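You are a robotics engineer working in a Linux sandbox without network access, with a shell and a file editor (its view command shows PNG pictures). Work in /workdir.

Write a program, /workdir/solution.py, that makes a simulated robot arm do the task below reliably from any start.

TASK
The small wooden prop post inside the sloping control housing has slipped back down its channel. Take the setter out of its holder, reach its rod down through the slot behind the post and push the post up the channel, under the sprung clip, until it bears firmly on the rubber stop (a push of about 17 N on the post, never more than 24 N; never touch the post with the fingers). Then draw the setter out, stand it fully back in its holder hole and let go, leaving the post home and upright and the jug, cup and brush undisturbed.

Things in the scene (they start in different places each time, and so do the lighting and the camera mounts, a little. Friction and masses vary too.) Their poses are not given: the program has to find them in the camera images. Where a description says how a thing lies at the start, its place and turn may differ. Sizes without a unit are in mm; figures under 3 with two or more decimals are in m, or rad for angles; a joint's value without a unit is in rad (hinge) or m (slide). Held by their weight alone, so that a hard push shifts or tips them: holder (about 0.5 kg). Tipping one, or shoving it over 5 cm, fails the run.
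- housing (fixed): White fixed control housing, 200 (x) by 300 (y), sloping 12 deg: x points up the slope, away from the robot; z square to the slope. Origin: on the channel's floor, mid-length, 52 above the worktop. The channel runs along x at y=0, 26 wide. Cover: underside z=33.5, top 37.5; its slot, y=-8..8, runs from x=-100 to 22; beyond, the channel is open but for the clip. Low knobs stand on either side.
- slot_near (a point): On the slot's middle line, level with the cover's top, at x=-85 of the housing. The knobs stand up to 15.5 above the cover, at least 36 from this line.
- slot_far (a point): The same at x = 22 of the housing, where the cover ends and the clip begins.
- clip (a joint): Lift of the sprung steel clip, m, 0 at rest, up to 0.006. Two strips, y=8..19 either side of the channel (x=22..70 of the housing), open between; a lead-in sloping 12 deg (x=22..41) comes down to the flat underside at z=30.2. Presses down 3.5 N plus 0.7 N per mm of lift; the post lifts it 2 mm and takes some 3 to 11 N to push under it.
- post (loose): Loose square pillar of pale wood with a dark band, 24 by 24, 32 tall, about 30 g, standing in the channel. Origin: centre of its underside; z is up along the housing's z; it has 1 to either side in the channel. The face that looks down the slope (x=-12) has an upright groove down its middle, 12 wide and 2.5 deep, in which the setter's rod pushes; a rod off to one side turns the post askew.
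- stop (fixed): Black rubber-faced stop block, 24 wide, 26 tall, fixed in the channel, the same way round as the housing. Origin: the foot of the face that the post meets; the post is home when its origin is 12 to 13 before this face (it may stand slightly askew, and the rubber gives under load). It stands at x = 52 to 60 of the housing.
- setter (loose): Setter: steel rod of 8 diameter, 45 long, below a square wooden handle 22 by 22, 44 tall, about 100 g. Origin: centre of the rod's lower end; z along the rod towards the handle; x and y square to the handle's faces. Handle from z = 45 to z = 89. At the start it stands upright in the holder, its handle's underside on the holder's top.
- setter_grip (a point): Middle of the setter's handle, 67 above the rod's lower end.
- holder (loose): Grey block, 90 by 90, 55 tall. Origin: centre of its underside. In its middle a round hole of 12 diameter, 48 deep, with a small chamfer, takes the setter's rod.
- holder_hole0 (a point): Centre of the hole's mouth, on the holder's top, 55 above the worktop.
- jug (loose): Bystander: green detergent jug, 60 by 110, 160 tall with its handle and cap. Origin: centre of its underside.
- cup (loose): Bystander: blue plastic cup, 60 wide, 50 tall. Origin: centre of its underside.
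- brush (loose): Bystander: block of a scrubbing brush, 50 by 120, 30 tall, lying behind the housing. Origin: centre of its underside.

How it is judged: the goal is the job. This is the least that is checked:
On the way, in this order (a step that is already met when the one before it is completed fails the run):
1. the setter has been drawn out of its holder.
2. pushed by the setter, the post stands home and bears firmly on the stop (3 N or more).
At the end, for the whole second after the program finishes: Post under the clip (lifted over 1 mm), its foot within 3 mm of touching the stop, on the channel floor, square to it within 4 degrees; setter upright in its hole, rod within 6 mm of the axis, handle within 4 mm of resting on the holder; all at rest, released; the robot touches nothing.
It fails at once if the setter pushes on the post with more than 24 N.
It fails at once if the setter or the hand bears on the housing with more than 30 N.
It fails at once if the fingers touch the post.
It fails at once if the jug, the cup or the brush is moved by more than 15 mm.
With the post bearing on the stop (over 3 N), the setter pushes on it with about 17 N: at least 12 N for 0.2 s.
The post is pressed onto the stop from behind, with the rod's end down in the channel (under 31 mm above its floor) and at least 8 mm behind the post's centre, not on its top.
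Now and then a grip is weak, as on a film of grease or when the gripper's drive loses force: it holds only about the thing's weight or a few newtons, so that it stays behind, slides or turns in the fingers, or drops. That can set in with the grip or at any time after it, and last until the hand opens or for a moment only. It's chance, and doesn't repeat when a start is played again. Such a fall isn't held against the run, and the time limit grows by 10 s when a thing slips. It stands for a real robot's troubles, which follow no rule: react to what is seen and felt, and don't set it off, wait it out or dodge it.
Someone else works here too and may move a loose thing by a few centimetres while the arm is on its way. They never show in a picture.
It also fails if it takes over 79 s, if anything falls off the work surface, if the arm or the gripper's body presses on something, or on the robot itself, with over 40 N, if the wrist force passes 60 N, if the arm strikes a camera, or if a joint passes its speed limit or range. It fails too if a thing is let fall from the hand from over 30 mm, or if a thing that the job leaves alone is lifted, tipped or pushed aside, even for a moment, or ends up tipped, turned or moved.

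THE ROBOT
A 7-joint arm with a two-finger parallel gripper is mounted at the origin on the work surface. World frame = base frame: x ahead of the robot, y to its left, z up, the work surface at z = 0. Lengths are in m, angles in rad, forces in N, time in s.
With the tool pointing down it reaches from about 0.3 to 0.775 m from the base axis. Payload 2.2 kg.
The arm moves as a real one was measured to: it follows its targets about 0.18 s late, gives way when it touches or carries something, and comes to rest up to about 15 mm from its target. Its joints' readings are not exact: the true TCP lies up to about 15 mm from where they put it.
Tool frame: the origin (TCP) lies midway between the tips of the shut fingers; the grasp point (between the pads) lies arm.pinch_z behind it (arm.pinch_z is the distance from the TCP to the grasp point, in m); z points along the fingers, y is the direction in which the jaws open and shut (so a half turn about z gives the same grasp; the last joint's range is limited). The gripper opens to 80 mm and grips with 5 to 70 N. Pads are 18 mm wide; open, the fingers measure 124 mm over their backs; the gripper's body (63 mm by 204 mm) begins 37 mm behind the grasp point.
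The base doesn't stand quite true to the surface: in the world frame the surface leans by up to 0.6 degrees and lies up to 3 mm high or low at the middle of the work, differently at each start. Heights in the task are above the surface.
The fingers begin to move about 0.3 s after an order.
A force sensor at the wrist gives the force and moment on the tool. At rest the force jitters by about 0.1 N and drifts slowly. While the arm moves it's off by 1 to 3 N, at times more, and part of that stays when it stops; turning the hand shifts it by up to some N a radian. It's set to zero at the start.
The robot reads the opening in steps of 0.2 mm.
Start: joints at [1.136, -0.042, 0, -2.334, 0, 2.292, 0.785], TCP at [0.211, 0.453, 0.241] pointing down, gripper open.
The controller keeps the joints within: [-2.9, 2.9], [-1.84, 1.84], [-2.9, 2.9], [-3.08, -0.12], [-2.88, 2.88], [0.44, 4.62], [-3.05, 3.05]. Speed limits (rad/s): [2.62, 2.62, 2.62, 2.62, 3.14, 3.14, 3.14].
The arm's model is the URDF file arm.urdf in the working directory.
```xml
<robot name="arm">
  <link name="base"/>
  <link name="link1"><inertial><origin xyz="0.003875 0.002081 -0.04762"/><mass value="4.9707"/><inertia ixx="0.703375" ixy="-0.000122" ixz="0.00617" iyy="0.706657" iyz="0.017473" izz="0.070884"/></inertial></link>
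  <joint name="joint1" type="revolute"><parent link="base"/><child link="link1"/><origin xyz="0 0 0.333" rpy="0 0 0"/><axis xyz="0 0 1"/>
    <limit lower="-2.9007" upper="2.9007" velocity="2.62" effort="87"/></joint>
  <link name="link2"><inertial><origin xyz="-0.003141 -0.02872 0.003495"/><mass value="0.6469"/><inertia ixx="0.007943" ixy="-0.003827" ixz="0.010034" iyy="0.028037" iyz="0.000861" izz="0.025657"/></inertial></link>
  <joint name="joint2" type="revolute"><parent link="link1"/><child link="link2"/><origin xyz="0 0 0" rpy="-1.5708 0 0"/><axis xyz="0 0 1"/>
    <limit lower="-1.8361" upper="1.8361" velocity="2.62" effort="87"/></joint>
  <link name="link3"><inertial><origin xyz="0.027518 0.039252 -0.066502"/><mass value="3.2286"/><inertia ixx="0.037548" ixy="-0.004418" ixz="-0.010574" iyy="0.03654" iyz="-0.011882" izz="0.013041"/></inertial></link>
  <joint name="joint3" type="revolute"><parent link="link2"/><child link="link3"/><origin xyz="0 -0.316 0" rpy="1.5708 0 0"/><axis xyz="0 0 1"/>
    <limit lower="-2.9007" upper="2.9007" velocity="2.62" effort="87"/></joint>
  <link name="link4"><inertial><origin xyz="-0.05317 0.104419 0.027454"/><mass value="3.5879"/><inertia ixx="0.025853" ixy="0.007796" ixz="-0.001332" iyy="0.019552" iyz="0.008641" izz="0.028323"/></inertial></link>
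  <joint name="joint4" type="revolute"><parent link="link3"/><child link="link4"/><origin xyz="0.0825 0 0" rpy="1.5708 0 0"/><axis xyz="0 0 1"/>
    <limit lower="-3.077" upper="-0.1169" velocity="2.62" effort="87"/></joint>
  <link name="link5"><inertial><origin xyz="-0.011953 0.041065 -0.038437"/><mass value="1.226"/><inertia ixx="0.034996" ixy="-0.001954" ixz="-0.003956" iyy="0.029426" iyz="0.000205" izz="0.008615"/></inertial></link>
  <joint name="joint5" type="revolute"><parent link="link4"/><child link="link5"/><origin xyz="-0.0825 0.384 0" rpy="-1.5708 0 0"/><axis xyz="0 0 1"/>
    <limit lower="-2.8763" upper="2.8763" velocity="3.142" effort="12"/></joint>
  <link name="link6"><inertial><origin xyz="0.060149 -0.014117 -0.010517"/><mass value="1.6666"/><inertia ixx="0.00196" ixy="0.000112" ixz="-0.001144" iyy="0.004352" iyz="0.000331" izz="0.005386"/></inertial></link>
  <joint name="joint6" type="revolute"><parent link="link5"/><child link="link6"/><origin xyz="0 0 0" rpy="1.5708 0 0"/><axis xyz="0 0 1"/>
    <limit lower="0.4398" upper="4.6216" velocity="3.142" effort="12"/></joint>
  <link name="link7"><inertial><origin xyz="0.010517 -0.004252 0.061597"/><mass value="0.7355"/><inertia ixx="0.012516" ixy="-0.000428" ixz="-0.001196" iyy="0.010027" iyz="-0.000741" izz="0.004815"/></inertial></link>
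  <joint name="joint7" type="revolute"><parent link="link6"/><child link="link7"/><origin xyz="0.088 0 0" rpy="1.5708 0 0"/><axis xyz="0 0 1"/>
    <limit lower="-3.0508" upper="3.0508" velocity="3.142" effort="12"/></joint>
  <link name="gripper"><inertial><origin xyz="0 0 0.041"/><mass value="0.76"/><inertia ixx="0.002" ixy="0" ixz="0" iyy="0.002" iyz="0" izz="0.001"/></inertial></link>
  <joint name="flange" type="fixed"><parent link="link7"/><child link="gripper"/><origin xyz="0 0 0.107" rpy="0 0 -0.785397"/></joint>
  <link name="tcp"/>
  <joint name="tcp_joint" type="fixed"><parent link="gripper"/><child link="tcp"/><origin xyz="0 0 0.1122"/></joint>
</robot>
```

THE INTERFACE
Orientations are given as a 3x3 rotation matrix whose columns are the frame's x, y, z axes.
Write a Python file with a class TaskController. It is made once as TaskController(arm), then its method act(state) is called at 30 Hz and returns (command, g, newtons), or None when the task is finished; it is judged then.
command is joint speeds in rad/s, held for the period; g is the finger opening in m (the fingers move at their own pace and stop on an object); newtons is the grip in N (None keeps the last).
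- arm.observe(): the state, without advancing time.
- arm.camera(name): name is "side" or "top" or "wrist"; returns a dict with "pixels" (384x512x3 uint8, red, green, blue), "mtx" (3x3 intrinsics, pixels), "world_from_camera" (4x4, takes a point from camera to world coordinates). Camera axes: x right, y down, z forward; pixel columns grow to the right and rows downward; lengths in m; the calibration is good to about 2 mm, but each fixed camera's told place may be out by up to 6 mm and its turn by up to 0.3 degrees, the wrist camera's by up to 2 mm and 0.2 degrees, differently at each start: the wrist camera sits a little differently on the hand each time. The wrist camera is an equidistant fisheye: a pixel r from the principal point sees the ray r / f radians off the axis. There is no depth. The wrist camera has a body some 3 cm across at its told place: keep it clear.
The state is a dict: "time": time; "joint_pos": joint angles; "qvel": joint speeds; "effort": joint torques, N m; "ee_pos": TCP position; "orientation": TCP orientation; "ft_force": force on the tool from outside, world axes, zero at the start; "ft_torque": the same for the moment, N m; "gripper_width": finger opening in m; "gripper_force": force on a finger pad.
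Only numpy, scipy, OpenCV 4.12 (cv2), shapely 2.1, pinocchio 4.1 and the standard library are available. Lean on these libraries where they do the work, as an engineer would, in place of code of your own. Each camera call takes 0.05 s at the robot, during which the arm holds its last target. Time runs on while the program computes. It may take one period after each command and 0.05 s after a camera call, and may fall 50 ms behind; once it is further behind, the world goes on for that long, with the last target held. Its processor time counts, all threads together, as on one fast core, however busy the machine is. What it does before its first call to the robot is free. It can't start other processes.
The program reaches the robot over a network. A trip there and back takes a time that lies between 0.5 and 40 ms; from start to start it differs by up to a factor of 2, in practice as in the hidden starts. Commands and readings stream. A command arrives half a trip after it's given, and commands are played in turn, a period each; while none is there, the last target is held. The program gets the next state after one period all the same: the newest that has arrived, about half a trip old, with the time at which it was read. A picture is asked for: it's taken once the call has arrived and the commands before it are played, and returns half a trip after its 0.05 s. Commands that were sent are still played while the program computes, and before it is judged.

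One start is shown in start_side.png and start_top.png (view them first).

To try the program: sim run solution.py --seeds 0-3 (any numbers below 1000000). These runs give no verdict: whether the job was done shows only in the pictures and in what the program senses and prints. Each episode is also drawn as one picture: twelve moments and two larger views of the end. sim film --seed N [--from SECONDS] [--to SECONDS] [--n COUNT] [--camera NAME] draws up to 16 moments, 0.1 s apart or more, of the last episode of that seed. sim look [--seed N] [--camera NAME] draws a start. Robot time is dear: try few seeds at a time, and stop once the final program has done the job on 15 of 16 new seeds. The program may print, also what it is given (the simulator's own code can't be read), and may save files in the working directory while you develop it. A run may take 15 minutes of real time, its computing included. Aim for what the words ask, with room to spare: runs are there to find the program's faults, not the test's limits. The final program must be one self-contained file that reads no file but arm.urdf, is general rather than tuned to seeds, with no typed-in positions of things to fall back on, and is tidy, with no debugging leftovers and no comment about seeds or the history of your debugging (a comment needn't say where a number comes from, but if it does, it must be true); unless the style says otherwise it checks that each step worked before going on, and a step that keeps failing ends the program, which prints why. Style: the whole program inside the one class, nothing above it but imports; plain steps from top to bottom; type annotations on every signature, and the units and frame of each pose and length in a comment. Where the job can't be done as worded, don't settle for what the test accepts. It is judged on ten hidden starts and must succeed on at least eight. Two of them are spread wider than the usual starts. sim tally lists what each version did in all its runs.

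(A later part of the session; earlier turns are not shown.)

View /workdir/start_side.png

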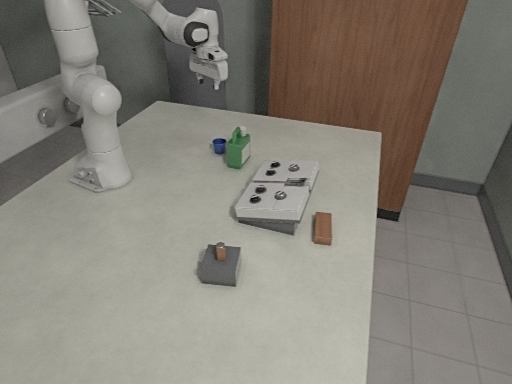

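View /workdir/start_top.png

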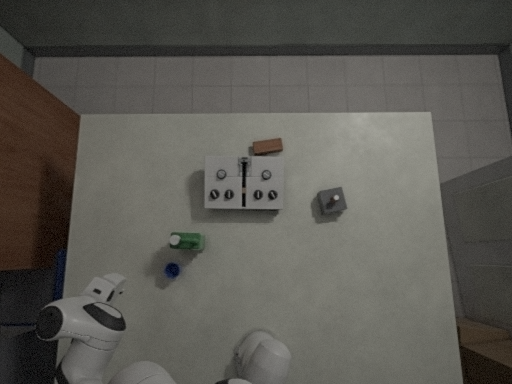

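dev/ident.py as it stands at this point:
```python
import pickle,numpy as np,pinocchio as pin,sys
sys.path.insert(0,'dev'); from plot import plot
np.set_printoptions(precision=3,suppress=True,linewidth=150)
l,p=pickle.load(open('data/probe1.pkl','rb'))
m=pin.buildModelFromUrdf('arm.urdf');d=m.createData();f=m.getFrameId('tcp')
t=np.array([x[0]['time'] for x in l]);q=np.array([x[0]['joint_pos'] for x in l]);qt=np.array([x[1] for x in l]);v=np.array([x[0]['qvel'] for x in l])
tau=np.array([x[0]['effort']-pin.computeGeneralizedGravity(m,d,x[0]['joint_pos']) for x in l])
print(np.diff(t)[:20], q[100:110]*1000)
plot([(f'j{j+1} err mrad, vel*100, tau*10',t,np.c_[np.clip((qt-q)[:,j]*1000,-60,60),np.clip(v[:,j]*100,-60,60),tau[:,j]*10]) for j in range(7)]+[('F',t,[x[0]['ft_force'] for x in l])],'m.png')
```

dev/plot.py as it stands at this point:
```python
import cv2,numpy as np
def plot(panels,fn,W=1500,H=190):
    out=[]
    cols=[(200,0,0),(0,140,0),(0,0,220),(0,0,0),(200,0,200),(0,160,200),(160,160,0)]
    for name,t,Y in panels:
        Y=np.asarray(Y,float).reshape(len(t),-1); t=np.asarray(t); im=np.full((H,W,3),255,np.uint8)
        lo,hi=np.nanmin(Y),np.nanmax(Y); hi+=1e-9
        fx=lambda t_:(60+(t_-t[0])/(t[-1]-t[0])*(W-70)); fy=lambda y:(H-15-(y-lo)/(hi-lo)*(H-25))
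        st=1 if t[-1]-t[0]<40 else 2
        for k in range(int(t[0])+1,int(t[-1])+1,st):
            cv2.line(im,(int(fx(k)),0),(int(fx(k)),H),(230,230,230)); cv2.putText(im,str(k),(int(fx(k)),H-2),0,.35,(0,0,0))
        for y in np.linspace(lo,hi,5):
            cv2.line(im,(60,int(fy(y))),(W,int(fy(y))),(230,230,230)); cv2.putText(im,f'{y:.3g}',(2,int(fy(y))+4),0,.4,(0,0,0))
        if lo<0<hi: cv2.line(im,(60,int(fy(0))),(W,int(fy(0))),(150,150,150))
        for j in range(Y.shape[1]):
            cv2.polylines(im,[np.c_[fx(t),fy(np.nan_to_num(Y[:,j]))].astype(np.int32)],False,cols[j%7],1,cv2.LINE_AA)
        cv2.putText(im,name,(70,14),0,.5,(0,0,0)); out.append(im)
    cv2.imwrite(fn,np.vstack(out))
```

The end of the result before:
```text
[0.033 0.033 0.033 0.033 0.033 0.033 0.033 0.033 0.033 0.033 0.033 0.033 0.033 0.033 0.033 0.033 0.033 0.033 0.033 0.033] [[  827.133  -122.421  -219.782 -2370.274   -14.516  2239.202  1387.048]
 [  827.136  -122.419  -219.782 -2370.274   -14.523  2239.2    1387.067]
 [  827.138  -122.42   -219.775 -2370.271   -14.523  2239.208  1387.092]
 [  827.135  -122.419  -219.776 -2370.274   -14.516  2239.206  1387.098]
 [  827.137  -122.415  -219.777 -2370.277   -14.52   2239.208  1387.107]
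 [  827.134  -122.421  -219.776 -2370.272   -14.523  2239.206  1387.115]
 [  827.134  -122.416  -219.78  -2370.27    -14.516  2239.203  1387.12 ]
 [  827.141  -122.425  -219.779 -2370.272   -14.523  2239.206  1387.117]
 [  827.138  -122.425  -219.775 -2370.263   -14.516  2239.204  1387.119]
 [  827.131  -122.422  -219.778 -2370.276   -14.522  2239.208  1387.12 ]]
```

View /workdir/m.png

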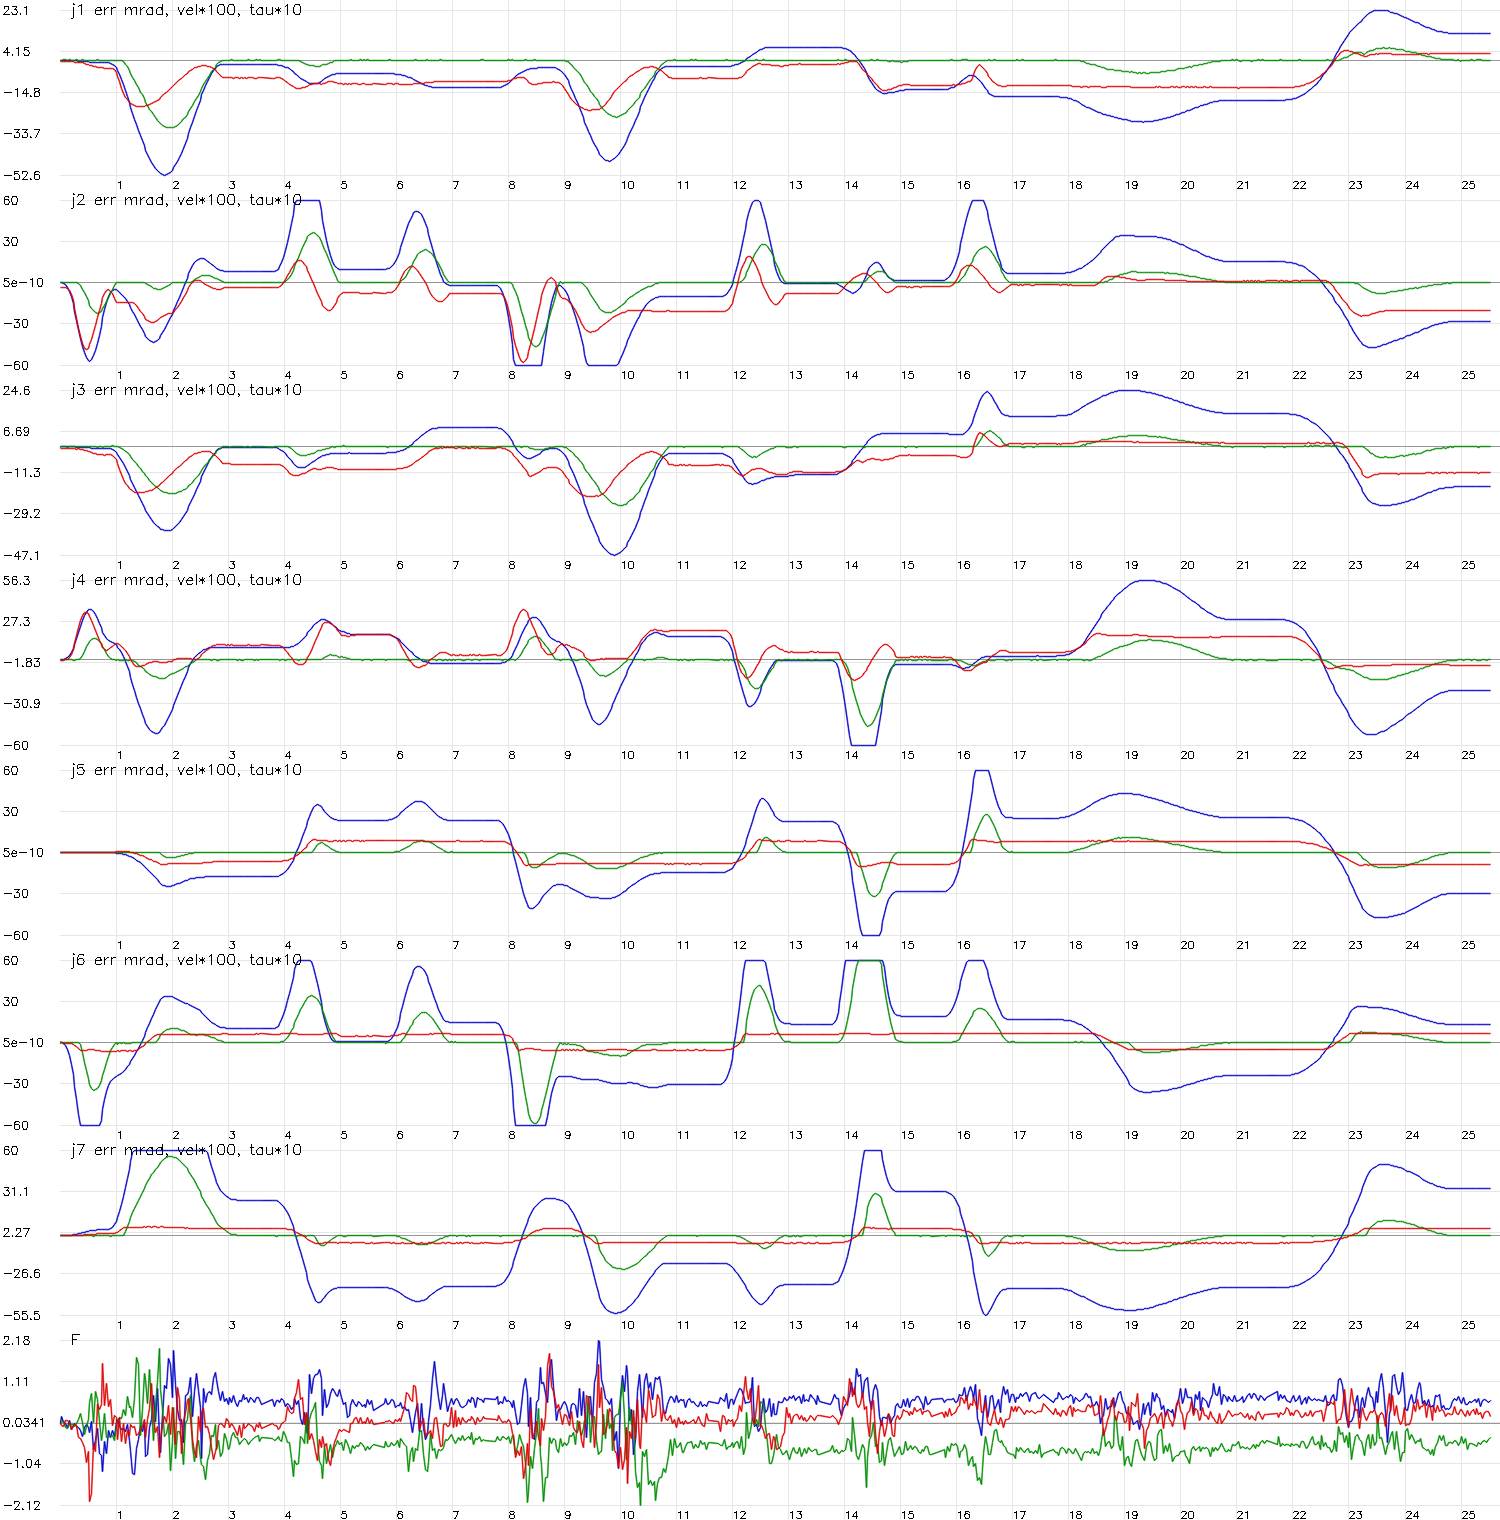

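```bash
cd /workdir; cat >> dev/ident.py <<'E'
from scipy.optimize import least_squares
for lag in (0,0.5,1,1.5,2):
  qq=np.stack([np.interp(np.arange(len(t))-lag,np.arange(len(t)),qt[:,j]) for j in range(7)],1)
  A=[];b=[]
  for i in range(5,len(t)):
    J=pin.computeFrameJacobian(m,d,q[i],m.getFrameId('gripper'),pin.LOCAL_WORLD_ALIGNED); e=qq[i]-q[i]
    A.append(np.c_[np.diag(e),J[:3].T@J[:3]@e,J[3:].T@J[3:]@e,-np.diag(v[i]),-J[:3].T@J[:3]@v[i],-J[3:].T@J[3:]@v[i],np.eye(7)]);b.append(tau[i])
  A=np.vstack(A);b=np.concatenate(b);x=np.linalg.lstsq(A,b,rcond=None)[0]
  print(lag,'K',x[:9],'D',x[9:18],'c',x[18:],'rms',(A@x-b).reshape(-1,7).std(0))
a=np.gradient(v,t,axis=0)
fr=np.array([l[i][0]['effort']-pin.rnea(m,d,q[i],v[i],a[i]) for i in range(len(t))])
for j in range(7):
    k=np.abs(v[:,j])>0.015
    X=np.c_[np.sign(v[k,j]),v[k,j],a[k,j],np.ones(k.sum())]; x=np.linalg.lstsq(X,fr[k,j],rcond=None)[0]; print(j,x,(X@x-fr[k,j]).std())
E
python3 dev/ident.py | tail -12
```

```text
0 K [ 42.139  32.184  49.165  28.817  32.735  21.112  11.781 217.743   8.488] D [ 8.597  5.967 10.868  6.516  4.489  2.69   1.629 24.792  1.791] c [-0.282 -0.54  -0.326  0.295  0.005  0.06   0.008] rms [0.127 0.268 0.147 0.237 0.123 0.167 0.08 ]
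0.5 K [ 41.603  31.893  50.08   28.351  33.459  22.69   11.578 258.814   9.726] D [ 7.673  5.934  9.998  6.365  4.221  2.719  1.499 28.404  1.83 ] c [-0.245 -0.482 -0.289  0.226  0.004  0.045  0.01 ] rms [0.104 0.223 0.123 0.191 0.092 0.128 0.061]
1 K [ 40.768  31.226  50.864  27.42   34.078  24.033  11.206 308.349  11.281] D [ 6.572  5.895  8.896  6.158  3.888  2.659  1.353 32.281  1.875] c [-0.203 -0.413 -0.245  0.145  0.003  0.025  0.011] rms [0.075 0.169 0.093 0.137 0.061 0.085 0.042]
1.5 K [ 39.738  30.522  51.373  26.173  34.534  24.887  10.755 358.367  12.882] D [ 5.375  5.829  7.613  5.848  3.447  2.45   1.186 34.725  1.88 ] c [-0.16  -0.344 -0.199  0.065  0.003  0.004  0.011] rms [0.049 0.117 0.065 0.085 0.032 0.046 0.023]
2 K [ 38.506  29.593  51.649  24.517  34.889  25.308  10.139 413.746  14.789] D [ 4.04   5.795  6.113  5.506  2.951  2.144  1.01  36.476  1.873] c [-0.115 -0.267 -0.151 -0.023  0.003 -0.021  0.011] rms [0.038 0.073 0.047 0.046 0.016 0.017 0.011]
0 [ 0.719  0.636  0.041 -0.445] 0.07181295264023932
1 [ 1.18   0.69   0.128 -1.181] 0.20277437668654077
2 [ 0.614  1.054  0.101 -0.443] 0.06700960778590924
3 [0.989 0.027 0.06  0.8  ] 0.17175624942483045
4 [ 0.831  0.119  0.073 -0.012] 0.02284880408193137
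5 [0.572 0.007 0.061 0.045] 0.030859654221604846
6 [0.504 0.112 0.04  0.007] 0.01522757080727994
```

```bash
cd /workdir; cat > dev/armsim.py <<'E'
"""Own rough model of the arm, identified from the probe log, for tuning the outer loop."""
import numpy as np, pinocchio as pin
m=pin.buildModelFromUrdf('/workdir/arm.urdf');d=m.createData();G=m.getFrameId('gripper');F=m.getFrameId('tcp')
KQ=np.array([40,30,50,25,35,25,10.]);DQ=np.array([4,6,5,5,3,2,1.]);KX=np.array([400]*3+[15.]*3);DX=np.array([37]*3+[2.]*3)
FR=np.array([.72,1.18,.61,1.0,.83,.57,.5]);B=np.array([-.44,-1.18,-.44,.8,0,.04,0])
class Sim:
    pinch_z=0.0088
    def __init__(s,lag=2,fs=1,bs=1,contact=None,q=None):
        s.q=np.array([1.136,-0.042,0,-2.334,0,2.292,0.785]) if q is None else q.copy();s.v=np.zeros(7);s.tg=[s.q.copy()]*8;s.lag=lag;s.fr=FR*fs;s.b=B*bs;s.t=0;s.lam=np.zeros(7);s.contact=contact;s.f=np.zeros(3)
    def observe(s):
        pin.framesForwardKinematics(m,d,s.q);T=d.oMf[F].homogeneous
        return dict(time=s.t,joint_pos=s.q.copy(),qvel=s.v.copy(),ee_pos=T[:3,3].copy(),orientation=T[:3,:3].copy(),ft_force=s.f+np.random.randn(3)*.2,ft_torque=np.zeros(3),gripper_width=.022,gripper_force=60)
    def step(s,u):
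        s.tg=s.tg[1:]+[s.tg[-1]+u/30];n=10;h=1/30/n
        for k in range(n):
            x=6+(k+1)/n-s.lag;i=min(int(x),6);qt=s.tg[i]+(x-i)*(s.tg[i+1]-s.tg[i])
            J=pin.computeFrameJacobian(m,d,s.q,G,pin.LOCAL_WORLD_ALIGNED)
            K=np.diag(KQ)+J.T@(KX[:,None]*J);D=np.diag(DQ+.3)+J.T@(DX[:,None]*J)
            M=pin.crba(m,d,s.q);M=np.triu(M)+np.triu(M,1).T+np.eye(7)*.07
            tau=K@(qt-s.q)-s.b
            if s.contact:
                Jt=pin.computeFrameJacobian(m,d,s.q,F,pin.LOCAL_WORLD_ALIGNED);pin.framesForwardKinematics(m,d,s.q);T=d.oMf[F].homogeneous
                r=T[:3,2]*.058;Jp=Jt[:3]-pin.skew(r)@Jt[3:];s.f=s.contact(T[:3,3]+r,Jp@s.v);tau=tau+Jp.T@s.f
            A=np.linalg.inv(M+h*D);v=A@(M@s.v+h*tau)+A@s.lam
            for it in range(6):
                for j in range(7):
                    new=min(max(s.lam[j]-v[j]/A[j,j],-s.fr[j]*h),s.fr[j]*h);v=v+A[:,j]*(new-s.lam[j]);s.lam[j]=new
            s.v=v;s.q=s.q+h*v
        s.t+=1/30
E
cat > dev/tune.py <<'E'
import sys;sys.path.insert(0,'dev')
from armsim import *; from plot import plot
from scipy.spatial.transform import Rotation as Rot
def fk(q): pin.framesForwardKinematics(m,d,q); return d.oMf[F].homogeneous.copy()
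def ik(T,q):
    q=q.copy()
    for i in range(3):
        A=fk(q); e=np.r_[T[:3,3]-A[:3,3],pin.log3(T[:3,:3]@A[:3,:3].T)]
        J=pin.computeFrameJacobian(m,d,q,F,pin.LOCAL_WORLD_ALIGNED);W=np.array([1,1,.02,1,1,1,1]);q+=W*(J.T@np.linalg.solve((J*W)@J.T+1e-6*np.eye(6),e))
    return q
def R(yaw,p=0): return Rot.from_euler('ZY',[yaw,-p]).as_matrix()@np.diag([1,-1,-1.])
def path():
    q=Sim().q;A=fk(q);out=[];ends=[];fine=[]
    for p,r,T,W,fi in [([.45,.27,.25],R(1.57),1.5,.8,0),([.45,.23,.13],R(1.57),1.2,.8,0),([.452,.228,.13],R(1.57),.3,.8,1),([.452,.228,.07],R(1.57),1.2,.8,1),([.452,.228,.14],R(1.57),1.2,.2,1),([.55,0,.17],R(0,.27)@Rot.from_euler('z',-1.57).as_matrix(),2,.8,0),([.551,0.002,.17],None,.3,.8,1),([.558,0.002,.135],None,1.2,.8,1),([.64,0.012,.152],None,4,.8,1)]:
        r=A[:3,:3] if r is None else r
        n=int(T*30);w=pin.log3(r@A[:3,:3].T)
        for i in range(1,n+1):
            u=i/n;u=u**3*(10-15*u+6*u*u);Bm=np.eye(4);Bm[:3,3]=A[:3,3]+u*(np.array(p)-A[:3,3]);Bm[:3,:3]=pin.exp3(u*w)@A[:3,:3];q=ik(Bm,q);out.append(q)
        out+=[q]*int(W*30);A=Bm;ends.append(len(out)-1);fine+=[fi]*(n+int(W*30))
    return out,ends,np.array(fine,bool)
P,ends,fine=path()
def tip(q): T=fk(q);return T[:3,3]+T[:3,2]*.058
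def run(par,**kw):
    cf,v0,lam,kp,ki=par
    s=Sim(**kw);cmd=s.q.copy();h=[s.q.copy()]*4;I=np.zeros(7);E=[];V=[]
    for qr in P:
        h=h[1:]+[qr];q=s.q;v=(h[-1]-h[-2])*30;a=(h[-1]-2*h[-2]+h[-3])*900;e=h[0]-q
        J=pin.computeFrameJacobian(m,d,q,G,pin.LOCAL_WORLD_ALIGNED);K=np.diag(KQ)+J.T@(KX[:,None]*J);D=np.diag(DQ)+J.T@(DX[:,None]*J)
        M=pin.crba(m,d,q);M=np.triu(M)+np.triu(M,1).T
        I+=ki*K@np.clip(e,-.006,.006)/30
        tau=D@v+M@a+cf*FR*np.tanh((v+lam*e)/v0)+I+kp*K@e+B
        u=np.clip((qr+np.linalg.solve(K,tau)-cmd)*30,-2,2);cmd=cmd+u/30
        E.append((tip(q)-tip(h[0]))*1000);V.append(s.v.copy());s.step(u)
    return np.array(E),np.array(V)
def score(par):
    o=[]
    for kw in (dict(lag=1.5,fs=1.25,bs=1),dict(lag=2,fs=1,bs=0),dict(lag=3,fs=.8,bs=1)):
        E,V=run(par,**kw);n=np.linalg.norm(E,axis=1);o.append([np.mean([n[e-6:e].mean() for e in ends]),np.sqrt((n[fine]**2).mean()),n[fine].max(),np.mean([abs(V[e-6:e]).mean() for e in ends])*1000])
    return par,np.array(o)
if __name__=='__main__':
    from multiprocessing import Pool;import itertools
    np.set_printoptions(precision=2,suppress=True,linewidth=200)
    g=list(itertools.product([.6,.8],[.01],[2,5,12],[0,.5],[1.5,3,5]))
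    r=Pool(4).map(score,g)
    for p,o in sorted(r,key=lambda x:x[1][:,:2].mean()):print(p,o.ravel())
E
OMP_NUM_THREADS=1 python3 dev/tune.py
```

```text
(0.8, 0.01, 12, 0.5, 3) [0.75 1.16 4.25 0.73 0.5  0.83 3.1  0.4  0.66 1.04 3.26 1.22]
(0.8, 0.01, 12, 0.5, 5) [0.56 1.17 4.02 0.92 0.57 0.9  3.48 0.71 0.95 1.35 3.74 2.8 ]
(0.8, 0.01, 12, 0.5, 1.5) [1.17 1.3  4.22 0.92 0.53 0.8  2.75 0.34 0.66 1.08 4.26 0.74]
(0.8, 0.01, 5, 0.5, 3) [0.99 1.23 4.35 0.58 0.71 0.88 3.16 0.38 0.73 1.18 3.89 1.27]
(0.8, 0.01, 5, 0.5, 5) [0.74 1.31 4.4  0.9  0.61 1.07 4.07 0.76 0.78 1.23 4.08 1.99]
(0.6, 0.01, 12, 0.5, 5) [0.56 1.3  5.22 0.88 0.62 1.14 4.82 0.52 0.82 1.33 4.19 1.5 ]
(0.8, 0.01, 5, 0.5, 1.5) [1.25 1.27 3.91 0.89 0.62 0.82 2.66 0.39 0.85 1.11 3.78 0.64]
(0.8, 0.01, 12, 0, 3) [0.79 1.41 5.05 0.96 0.65 0.92 2.39 0.97 0.85 1.3  4.18 2.09]
(0.6, 0.01, 12, 0.5, 3) [1.04 1.45 5.7  1.45 0.56 1.08 4.67 0.72 0.81 1.35 5.16 1.16]
(0.6, 0.01, 5, 0.5, 5) [0.73 1.39 5.98 0.75 0.66 1.16 3.93 0.53 0.75 1.61 4.49 2.58]
(0.8, 0.01, 2, 0.5, 1.5) [1.42 1.33 3.77 0.68 0.73 0.9  2.61 0.28 1.17 1.12 2.5  0.34]
(0.6, 0.01, 5, 0.5, 3) [1.22 1.5  5.76 1.51 0.6  1.06 4.64 0.43 0.96 1.4  5.04 1.2 ]
(0.8, 0.01, 2, 0.5, 3) [1.22 1.31 4.52 0.63 0.77 0.95 3.16 0.38 1.14 1.42 4.1  0.79]
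(0.8, 0.01, 12, 0, 5) [0.89 1.61 5.06 0.85 0.85 1.06 3.59 1.12 1.03 1.53 5.22 2.9 ]
(0.8, 0.01, 12, 0, 1.5) [1.57 1.7  5.43 1.85 0.54 0.96 3.3  0.64 1.05 1.22 4.02 1.53]
(0.8, 0.01, 2, 0.5, 5) [0.96 1.57 5.47 0.79 0.96 1.24 3.64 0.58 0.91 1.39 3.89 1.71]
(0.8, 0.01, 5, 0, 3) [1.01 1.51 5.09 0.89 0.66 1.13 3.67 0.76 1.24 1.51 4.8  2.36]
(0.8, 0.01, 5, 0, 1.5) [1.5  1.47 4.3  1.59 0.73 1.07 3.42 0.55 1.16 1.3  3.6  1.14]
(0.6, 0.01, 2, 0.5, 3) [1.44 1.55 6.01 1.47 0.78 1.14 4.88 0.46 1.06 1.45 5.14 1.15]
(0.6, 0.01, 2, 0.5, 5) [0.96 1.73 6.85 1.   0.74 1.39 5.94 0.86 1.   1.8  5.86 2.68]
(0.6, 0.01, 5, 0.5, 1.5) [1.78 1.75 5.42 1.21 0.89 1.18 4.52 0.64 0.89 1.35 4.91 0.55]
(0.8, 0.01, 5, 0, 5) [0.84 1.62 5.82 0.6  0.8  1.3  4.02 0.9  1.4  1.97 6.13 3.62]
(0.6, 0.01, 12, 0.5, 1.5) [1.77 1.83 5.8  1.58 0.9  1.27 4.82 0.72 0.93 1.33 4.55 0.51]
(0.6, 0.01, 12, 0, 3) [1.55 1.85 6.9  2.8  0.52 1.28 5.57 1.01 1.38 1.64 3.88 2.64]
(0.6, 0.01, 5, 0, 3) [1.64 1.76 6.12 2.46 0.56 1.22 5.08 0.39 1.4  1.76 4.58 3.14]
(0.6, 0.01, 2, 0.5, 1.5) [1.97 1.84 5.41 1.01 1.03 1.2  4.51 0.59 1.03 1.43 5.39 0.51]
(0.8, 0.01, 2, 0, 1.5) [1.69 1.66 4.46 1.1  0.98 1.21 4.4  0.45 1.59 1.55 4.1  0.87]
(0.8, 0.01, 2, 0, 3) [1.52 1.56 4.4  1.12 0.79 1.47 5.16 0.9  1.58 1.85 5.79 2.13]
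(0.6, 0.01, 12, 0, 5) [1.09 1.69 6.2  1.18 1.04 1.37 4.09 1.42 1.59 2.2  6.21 4.51]
(0.6, 0.01, 5, 0, 5) [1.13 1.85 6.92 1.41 1.01 1.51 3.49 1.34 1.91 2.31 6.17 4.48]
(0.8, 0.01, 2, 0, 5) [0.82 2.12 7.29 1.6  1.05 1.96 6.34 1.31 1.89 2.27 5.87 3.81]
(0.6, 0.01, 2, 0, 3) [2.   2.05 6.34 2.76 0.92 1.69 5.64 1.13 1.46 2.01 4.74 2.72]
(0.6, 0.01, 2, 0, 5) [1.37 2.27 8.11 2.26 1.12 1.85 4.55 1.13 2.03 2.16 5.98 3.49]
(0.6, 0.01, 12, 0, 1.5) [2.6  2.48 6.98 2.09 1.23 1.6  5.57 1.61 1.46 1.8  5.74 1.72]
(0.6, 0.01, 5, 0, 1.5) [2.6  2.44 6.16 1.76 1.25 1.52 5.05 1.6  1.56 1.95 6.36 1.42]
(0.6, 0.01, 2, 0, 1.5) [2.85 2.68 6.26 1.71 1.52 1.74 5.89 1.25 1.87 2.13 6.78 1.39]
```

```bash
cd /workdir; python3 - <<'E'
s=open('dev/tune.py').read()
s=s.replace("cf,v0,lam,kp,ki=par","cf,v0,lam,kp,ki,kt,kd=par")
s=s.replace("I+=ki*K@np.clip(e,-.006,.006)/30","Jt=pin.computeFrameJacobian(m,d,q,F,pin.LOCAL_WORLD_ALIGNED);Jp=Jt[:3]-pin.skew(fk(q)[:3,2]*.058)@Jt[3:];ft=Jp.T@np.clip(Jp@e,-.003,.003)*kt\n        I+=ki*(K@np.clip(e,-.006,.006)+ft)/30")
s=s.replace("+kp*K@e+B","+kp*K@e+ft+B+kd*D@((h[1]-h[0])*30-s.v)")
s=s.replace("[.6,.8],[.01],[2,5,12],[0,.5],[1.5,3,5]","[.8],[.005,.01],[8,20],[0.3,.8],[1.5,3],[0,400],[0,.4]")
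open('dev/tune.py','w').write(s)
E
OMP_NUM_THREADS=1 python3 dev/tune.py | head -24
```

```text
(0.8, 0.005, 20, 0.8, 3, 0, 0.4) [0.57 0.94 3.32 0.84 0.29 0.58 2.33 0.55 0.52 0.8  2.97 1.67]
(0.8, 0.005, 8, 0.3, 1.5, 400, 0.4) [0.69 0.88 3.17 0.95 0.37 0.55 2.26 0.31 0.57 0.82 3.17 1.44]
(0.8, 0.005, 20, 0.3, 3, 0, 0.4) [0.58 1.1  3.76 0.94 0.32 0.71 2.52 0.63 0.5  0.9  2.94 1.34]
(0.8, 0.005, 8, 0.8, 3, 0, 0.4) [0.7  0.98 3.29 0.58 0.38 0.63 2.23 0.55 0.64 0.84 3.59 1.29]
(0.8, 0.01, 8, 0.3, 3, 400, 0.4) [0.48 0.91 3.57 0.65 0.38 0.66 2.01 0.49 0.71 1.17 2.6  3.19]
(0.8, 0.01, 8, 0.3, 1.5, 400, 0.4) [0.77 0.95 3.33 0.9  0.46 0.66 2.31 0.31 0.61 0.89 3.66 1.09]
(0.8, 0.005, 20, 0.8, 3, 0, 0) [0.53 0.97 3.66 0.99 0.33 0.64 2.82 0.78 0.79 1.07 3.79 3.38]
(0.8, 0.005, 8, 0.8, 3, 0, 0) [0.67 1.01 3.69 0.9  0.37 0.69 2.75 0.86 0.63 1.01 3.62 2.17]
(0.8, 0.005, 8, 0.3, 3, 0, 0.4) [0.7  1.14 3.84 0.64 0.45 0.71 2.24 0.72 0.53 0.91 3.04 1.54]
(0.8, 0.005, 20, 0.8, 1.5, 0, 0.4) [0.9  1.07 3.49 0.88 0.42 0.61 2.36 0.47 0.61 0.86 3.17 1.34]
(0.8, 0.005, 20, 0.3, 3, 0, 0) [0.53 1.24 4.15 0.83 0.34 0.76 3.27 0.61 0.54 1.08 3.48 1.24]
(0.8, 0.01, 20, 0.3, 3, 0, 0.4) [0.66 1.17 3.89 0.77 0.43 0.82 2.64 0.53 0.56 0.92 2.85 1.13]
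(0.8, 0.01, 8, 0.8, 3, 0, 0.4) [0.87 1.06 3.32 0.72 0.54 0.72 2.4  0.37 0.59 0.82 3.23 0.73]
(0.8, 0.01, 20, 0.8, 1.5, 0, 0.4) [0.94 1.09 3.51 0.85 0.49 0.68 2.48 0.44 0.54 0.89 3.48 0.94]
(0.8, 0.005, 20, 0.8, 1.5, 0, 0) [0.87 1.09 3.72 0.93 0.42 0.65 2.66 0.59 0.72 0.92 3.71 2.93]
(0.8, 0.005, 8, 0.8, 1.5, 0, 0.4) [0.99 1.08 3.38 0.85 0.5  0.65 2.2  0.42 0.66 0.85 3.57 0.79]
(0.8, 0.01, 8, 0.8, 3, 0, 0) [0.83 1.1  3.86 1.   0.51 0.77 2.33 0.47 0.62 0.94 3.78 1.2 ]
(0.8, 0.01, 20, 0.8, 3, 0, 0.4) [0.68 1.1  3.42 0.73 0.42 0.91 2.49 0.51 0.53 1.14 3.27 1.11]
(0.8, 0.005, 8, 0.8, 1.5, 0, 0) [0.96 1.11 3.64 0.88 0.47 0.67 2.51 0.46 0.69 0.95 3.79 1.5 ]
(0.8, 0.01, 8, 0.3, 1.5, 400, 0) [0.79 1.   3.9  1.01 0.48 0.74 2.65 0.53 0.75 1.09 4.66 1.46]
(0.8, 0.005, 8, 0.3, 3, 0, 0) [0.65 1.17 4.34 0.61 0.5  0.74 2.68 0.46 0.62 1.19 3.6  1.49]
(0.8, 0.01, 8, 0.8, 1.5, 0, 0.4) [1.09 1.13 3.35 0.72 0.6  0.73 2.24 0.33 0.6  0.88 3.23 0.46]
(0.8, 0.01, 8, 0.3, 3, 0, 0.4) [0.89 1.22 3.91 0.53 0.51 0.84 2.48 0.61 0.69 0.93 2.95 1.55]
(0.8, 0.01, 8, 0.8, 1.5, 0, 0) [1.08 1.17 3.74 0.81 0.56 0.76 2.44 0.37 0.65 0.95 4.1  0.67]
```

```bash
cd /workdir; cat > dev/vis.py <<'E'
import numpy as np,cv2,pickle
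from scipy.spatial.transform import Rotation as Rot
def pose(p,yaw=0,pitch=0):
    T=np.eye(4);T[:3,:3]=Rot.from_euler('ZY',[yaw,-pitch]).as_matrix();T[:3,3]=p;return T
def proj(c,T,P,fish=True):
    A=np.linalg.inv(c['world_from_camera'])@T;p=P@A[:3,:3].T+A[:3,3];K=c['mtx']
    r=np.hypot(p[...,0],p[...,1])+1e-12
    s=np.arctan2(r,p[...,2])/r if fish else 1/p[...,2]
    return p[...,:2]*s[...,None]*K[0,0]+K[:2,2]
def rect(c,T,z,xr,yr,res,fish=True):
    X,Y=np.meshgrid(np.arange(xr[1],xr[0],-res),np.arange(yr[1],yr[0],-res),indexing='ij')
    uv=proj(c,T,np.stack([X,Y,X*0+z],-1),fish).astype('f4')
    return cv2.remap(c['pixels'],uv[...,0],uv[...,1],cv2.INTER_CUBIC)
E
python3 - <<'E'
import sys;sys.path.insert(0,'dev')
from vis import *
from scipy.optimize import least_squares
l,p=pickle.load(open('data/probe1.pkl','rb'))
c=p[3][2]['wrist']
uv=(np.array([[1026,914],[1434,914],[1220,914],[1242,914],[1216,737],[1242,737],[974,632],[1481,627]])-[819,614]+.5)/1.6-.5
P=np.array([[-100,150],[-100,-150],[-100,8],[-100,-8],[22,8],[22,-8],[100,150],[100,-150]])/1000;P=np.c_[P,np.full(8,.0375)]
f=lambda x:pose(x[:3],x[3],x[4])
r=least_squares(lambda x:(proj(c,f(x),P)-uv).ravel(),[.53,0,.052,-.2,.21]);print(r.x,r.fun.round(1))
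T=f(r.x);np.save('data/T0.npy',T)
o=[rect(p[k][2]['wrist'],T,.0375,(-.11,.11),(-.16,.16),.00025)[...,::-1].copy() for k in (4,7)]
cv2.imwrite('m.png',np.vstack(o))
E
```

View /workdir/m.png

```text
[ 0.54611945 -0.00397069  0.06228589 -0.23079142  0.2340653 ] [ 0.1  0.7  0.5 -0.6 -0.9 -0.1 -0.1 -0.1 -0.7 -0.5  0.4 -0.6  0.3  0.5
  0.5  0.9]
```

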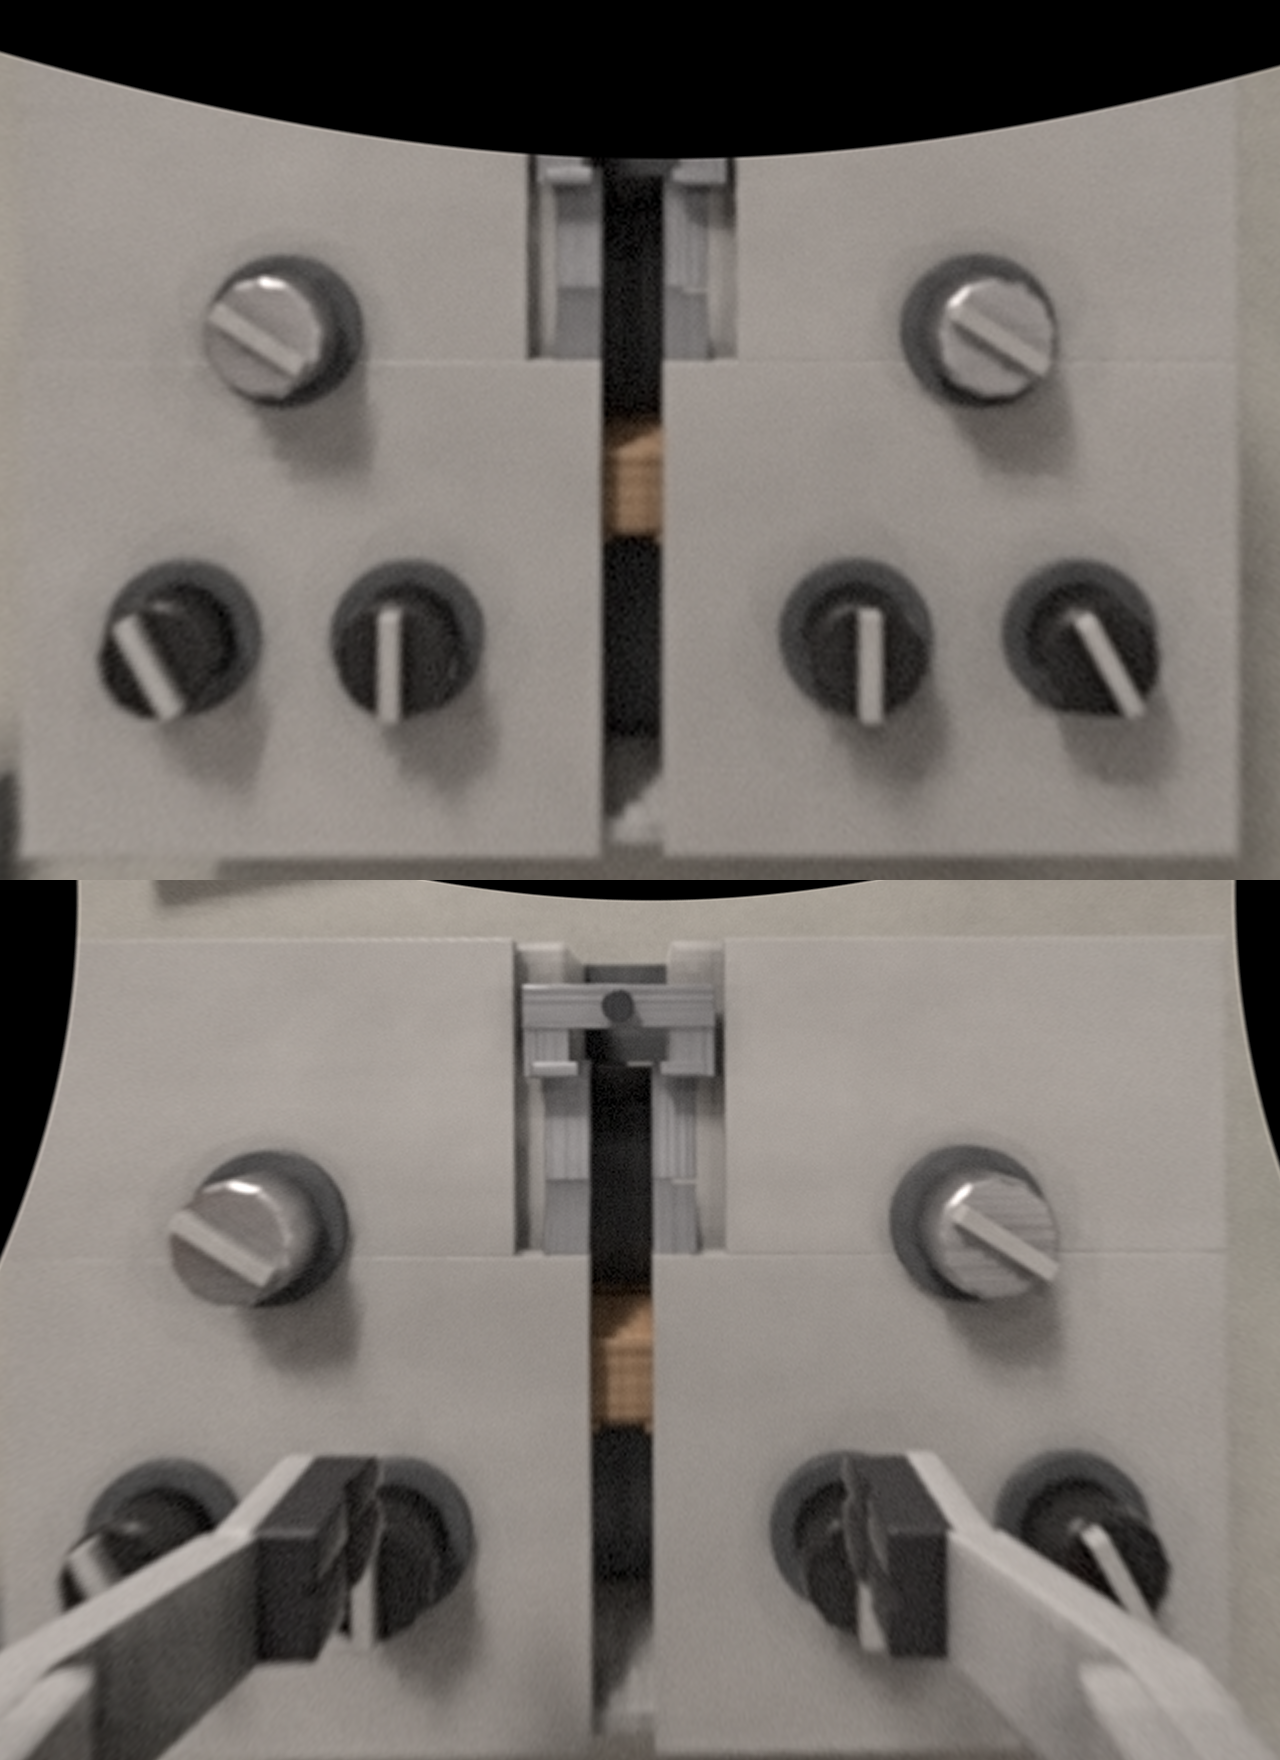

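```bash
cd /workdir; cat >> dev/vis.py <<'E'
import pinocchio as pin
def line(a,b,n):
    p=np.linspace(a,b,n+1);return np.stack([p[:-1],p[1:]],1)
def circle(c,r,n):
    a=np.linspace(0,2*np.pi,n+1);p=np.array(c)+r*np.c_[np.cos(a),np.sin(a),0*a];return np.stack([p[:-1],p[1:]],1)
def seek(img,c,T,seg,reach,fish=True):
    # dark on the left of each segment seen from above
    mid=seg.mean(1);uv=proj(c,T,mid,fish);tg=proj(c,T,seg[:,1],fish)-proj(c,T,seg[:,0],fish);tg/=np.linalg.norm(tg,axis=1)[:,None]
    n=np.c_[-tg[:,1],tg[:,0]];s=np.arange(-reach-1,reach+1.01,.5)
    g=uv[:,None,None]+s[None,:,None,None]*n[:,None,None]+np.array([-1,0,1.])[None,None,:,None]*tg[:,None,None]
    g=g.reshape(len(uv),-1,2).astype('f4');pr=cv2.remap(img,g[...,0],g[...,1],cv2.INTER_LINEAR,borderValue=np.nan).reshape(len(uv),-1,3).mean(2)
    d=np.nan_to_num(pr[:,2:]-pr[:,:-2]);k=d[:,1:-1].argmax(1)+1;i=np.arange(len(uv));a,b,e=d[i,k-1],d[i,k],d[i,k+1]
    off=s[k+1]+.25*(a-e)/np.minimum(a-2*b+e,-1e-6);ok=(b>3)&(b>=a)&(b>=e)
    return mid,uv+np.clip(off,-reach-1,reach+1)[:,None]*n,n,ok
def housing(cam,par):
    x1,y1,y2,x3,y3,r,r3,zs,b=par
    z=37.5;S=[line([-85,8+b,z],[22,8+b,z],30)[:,::-1],line([-85,-8-b,z],[22,-8-b,z],30)]
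    for x,y,rr in ((x1,y1,r),(x1,y2,r),(x3,y3,r3)):
        for sg in(1,-1):
            C=circle([x,sg*y,z+zs],rr,32);o=C.mean(1)-[x,sg*y,z];v=cam*1000-C.mean(1);S.append(C[(o*v)[:,:2].sum(1)/rr/v[:,2]>-.1])
    return np.vstack(S)/1000
def move(T,x): return T@pin.SE3(pin.exp3(x[3:]),x[:3]).homogeneous
def gray(c): return cv2.GaussianBlur(c['pixels'].astype('f4').mean(2),(0,0),.7)
def fit(c,T,fn,reaches):
    from scipy.optimize import least_squares
    img=gray(c)
    for reach in reaches:
        mid,uv,n,ok=seek(img,c,T,fn((np.linalg.inv(T)@c['world_from_camera'])[:3,3]),reach)
        r=least_squares(lambda x:((proj(c,move(T,x),mid[ok])-uv[ok])*n[ok]).sum(1),np.zeros(6),loss='cauchy',f_scale=reach/6,x_scale=[.001]*3+[.01]*3)
        T=move(T,r.x)
    return T,r.fun,uv[ok],ok
E
cat > dev/cal.py <<'E'
import sys;sys.path.insert(0,'dev')
from vis import *
from scipy.optimize import least_squares
np.set_printoptions(precision=2,suppress=True,linewidth=150)
l,p=pickle.load(open('data/probe1.pkl','rb'));T0=np.load('data/T0.npy')
par=[-45,56,112,30,85,19,19,.5,0];o=[];Ts=[]
for k in range(3,9):
    c=p[k][2]['wrist'];T,r,uv,ok=fit(c,T0,lambda cam:housing(cam,par),[8,5,3,2]);Ts.append(T)
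    print(k,T[:3,3]*1000,Rot.from_matrix(T[:3,:3]).as_euler('ZYX',degrees=True),np.median(abs(r)),(abs(r)<.7).sum(),len(ok))
    im=cv2.resize(c['pixels'][...,::-1],None,fx=2,fy=2,interpolation=cv2.INTER_CUBIC)
    for u,e in zip(uv,r): cv2.circle(im,tuple(np.round(u*2+.5).astype(int)),1,(0,255,0) if abs(e)<.7 else (0,0,255))
    o.append(im)
cv2.imwrite('m.png',np.vstack([o[0],o[3]]))
cv2.imwrite('m2.png',np.vstack([rect(p[k][2]['wrist'],Ts[k-3],.0375,(-.11,.11),(-.16,.16),.00025)[...,::-1] for k in (3,7)]))
E
python3 dev/cal.py
```

View /workdir/m.png

```text
3 [545.    -3.76  59.83] [-13.5  -14.29   0.17] 0.2818517701469117 123 160
4 [543.68  -1.23  60.62] [-13.23 -14.41   0.1 ] 0.28692775049394814 108 157
5 [541.74   1.75  67.18] [-12.65 -13.98  -2.3 ] 0.73461782559913 63 156
6 [541.79   0.98  67.01] [-12.95 -14.11   0.89] 0.5262198610970068 33 152
7 [542.36   2.    62.56] [-12.82 -14.12   0.34] 0.40961444088672927 90 152
8 [542.55   1.07  68.03] [-12.67 -15.76   0.3 ] 0.4913262278952594 36 151
```

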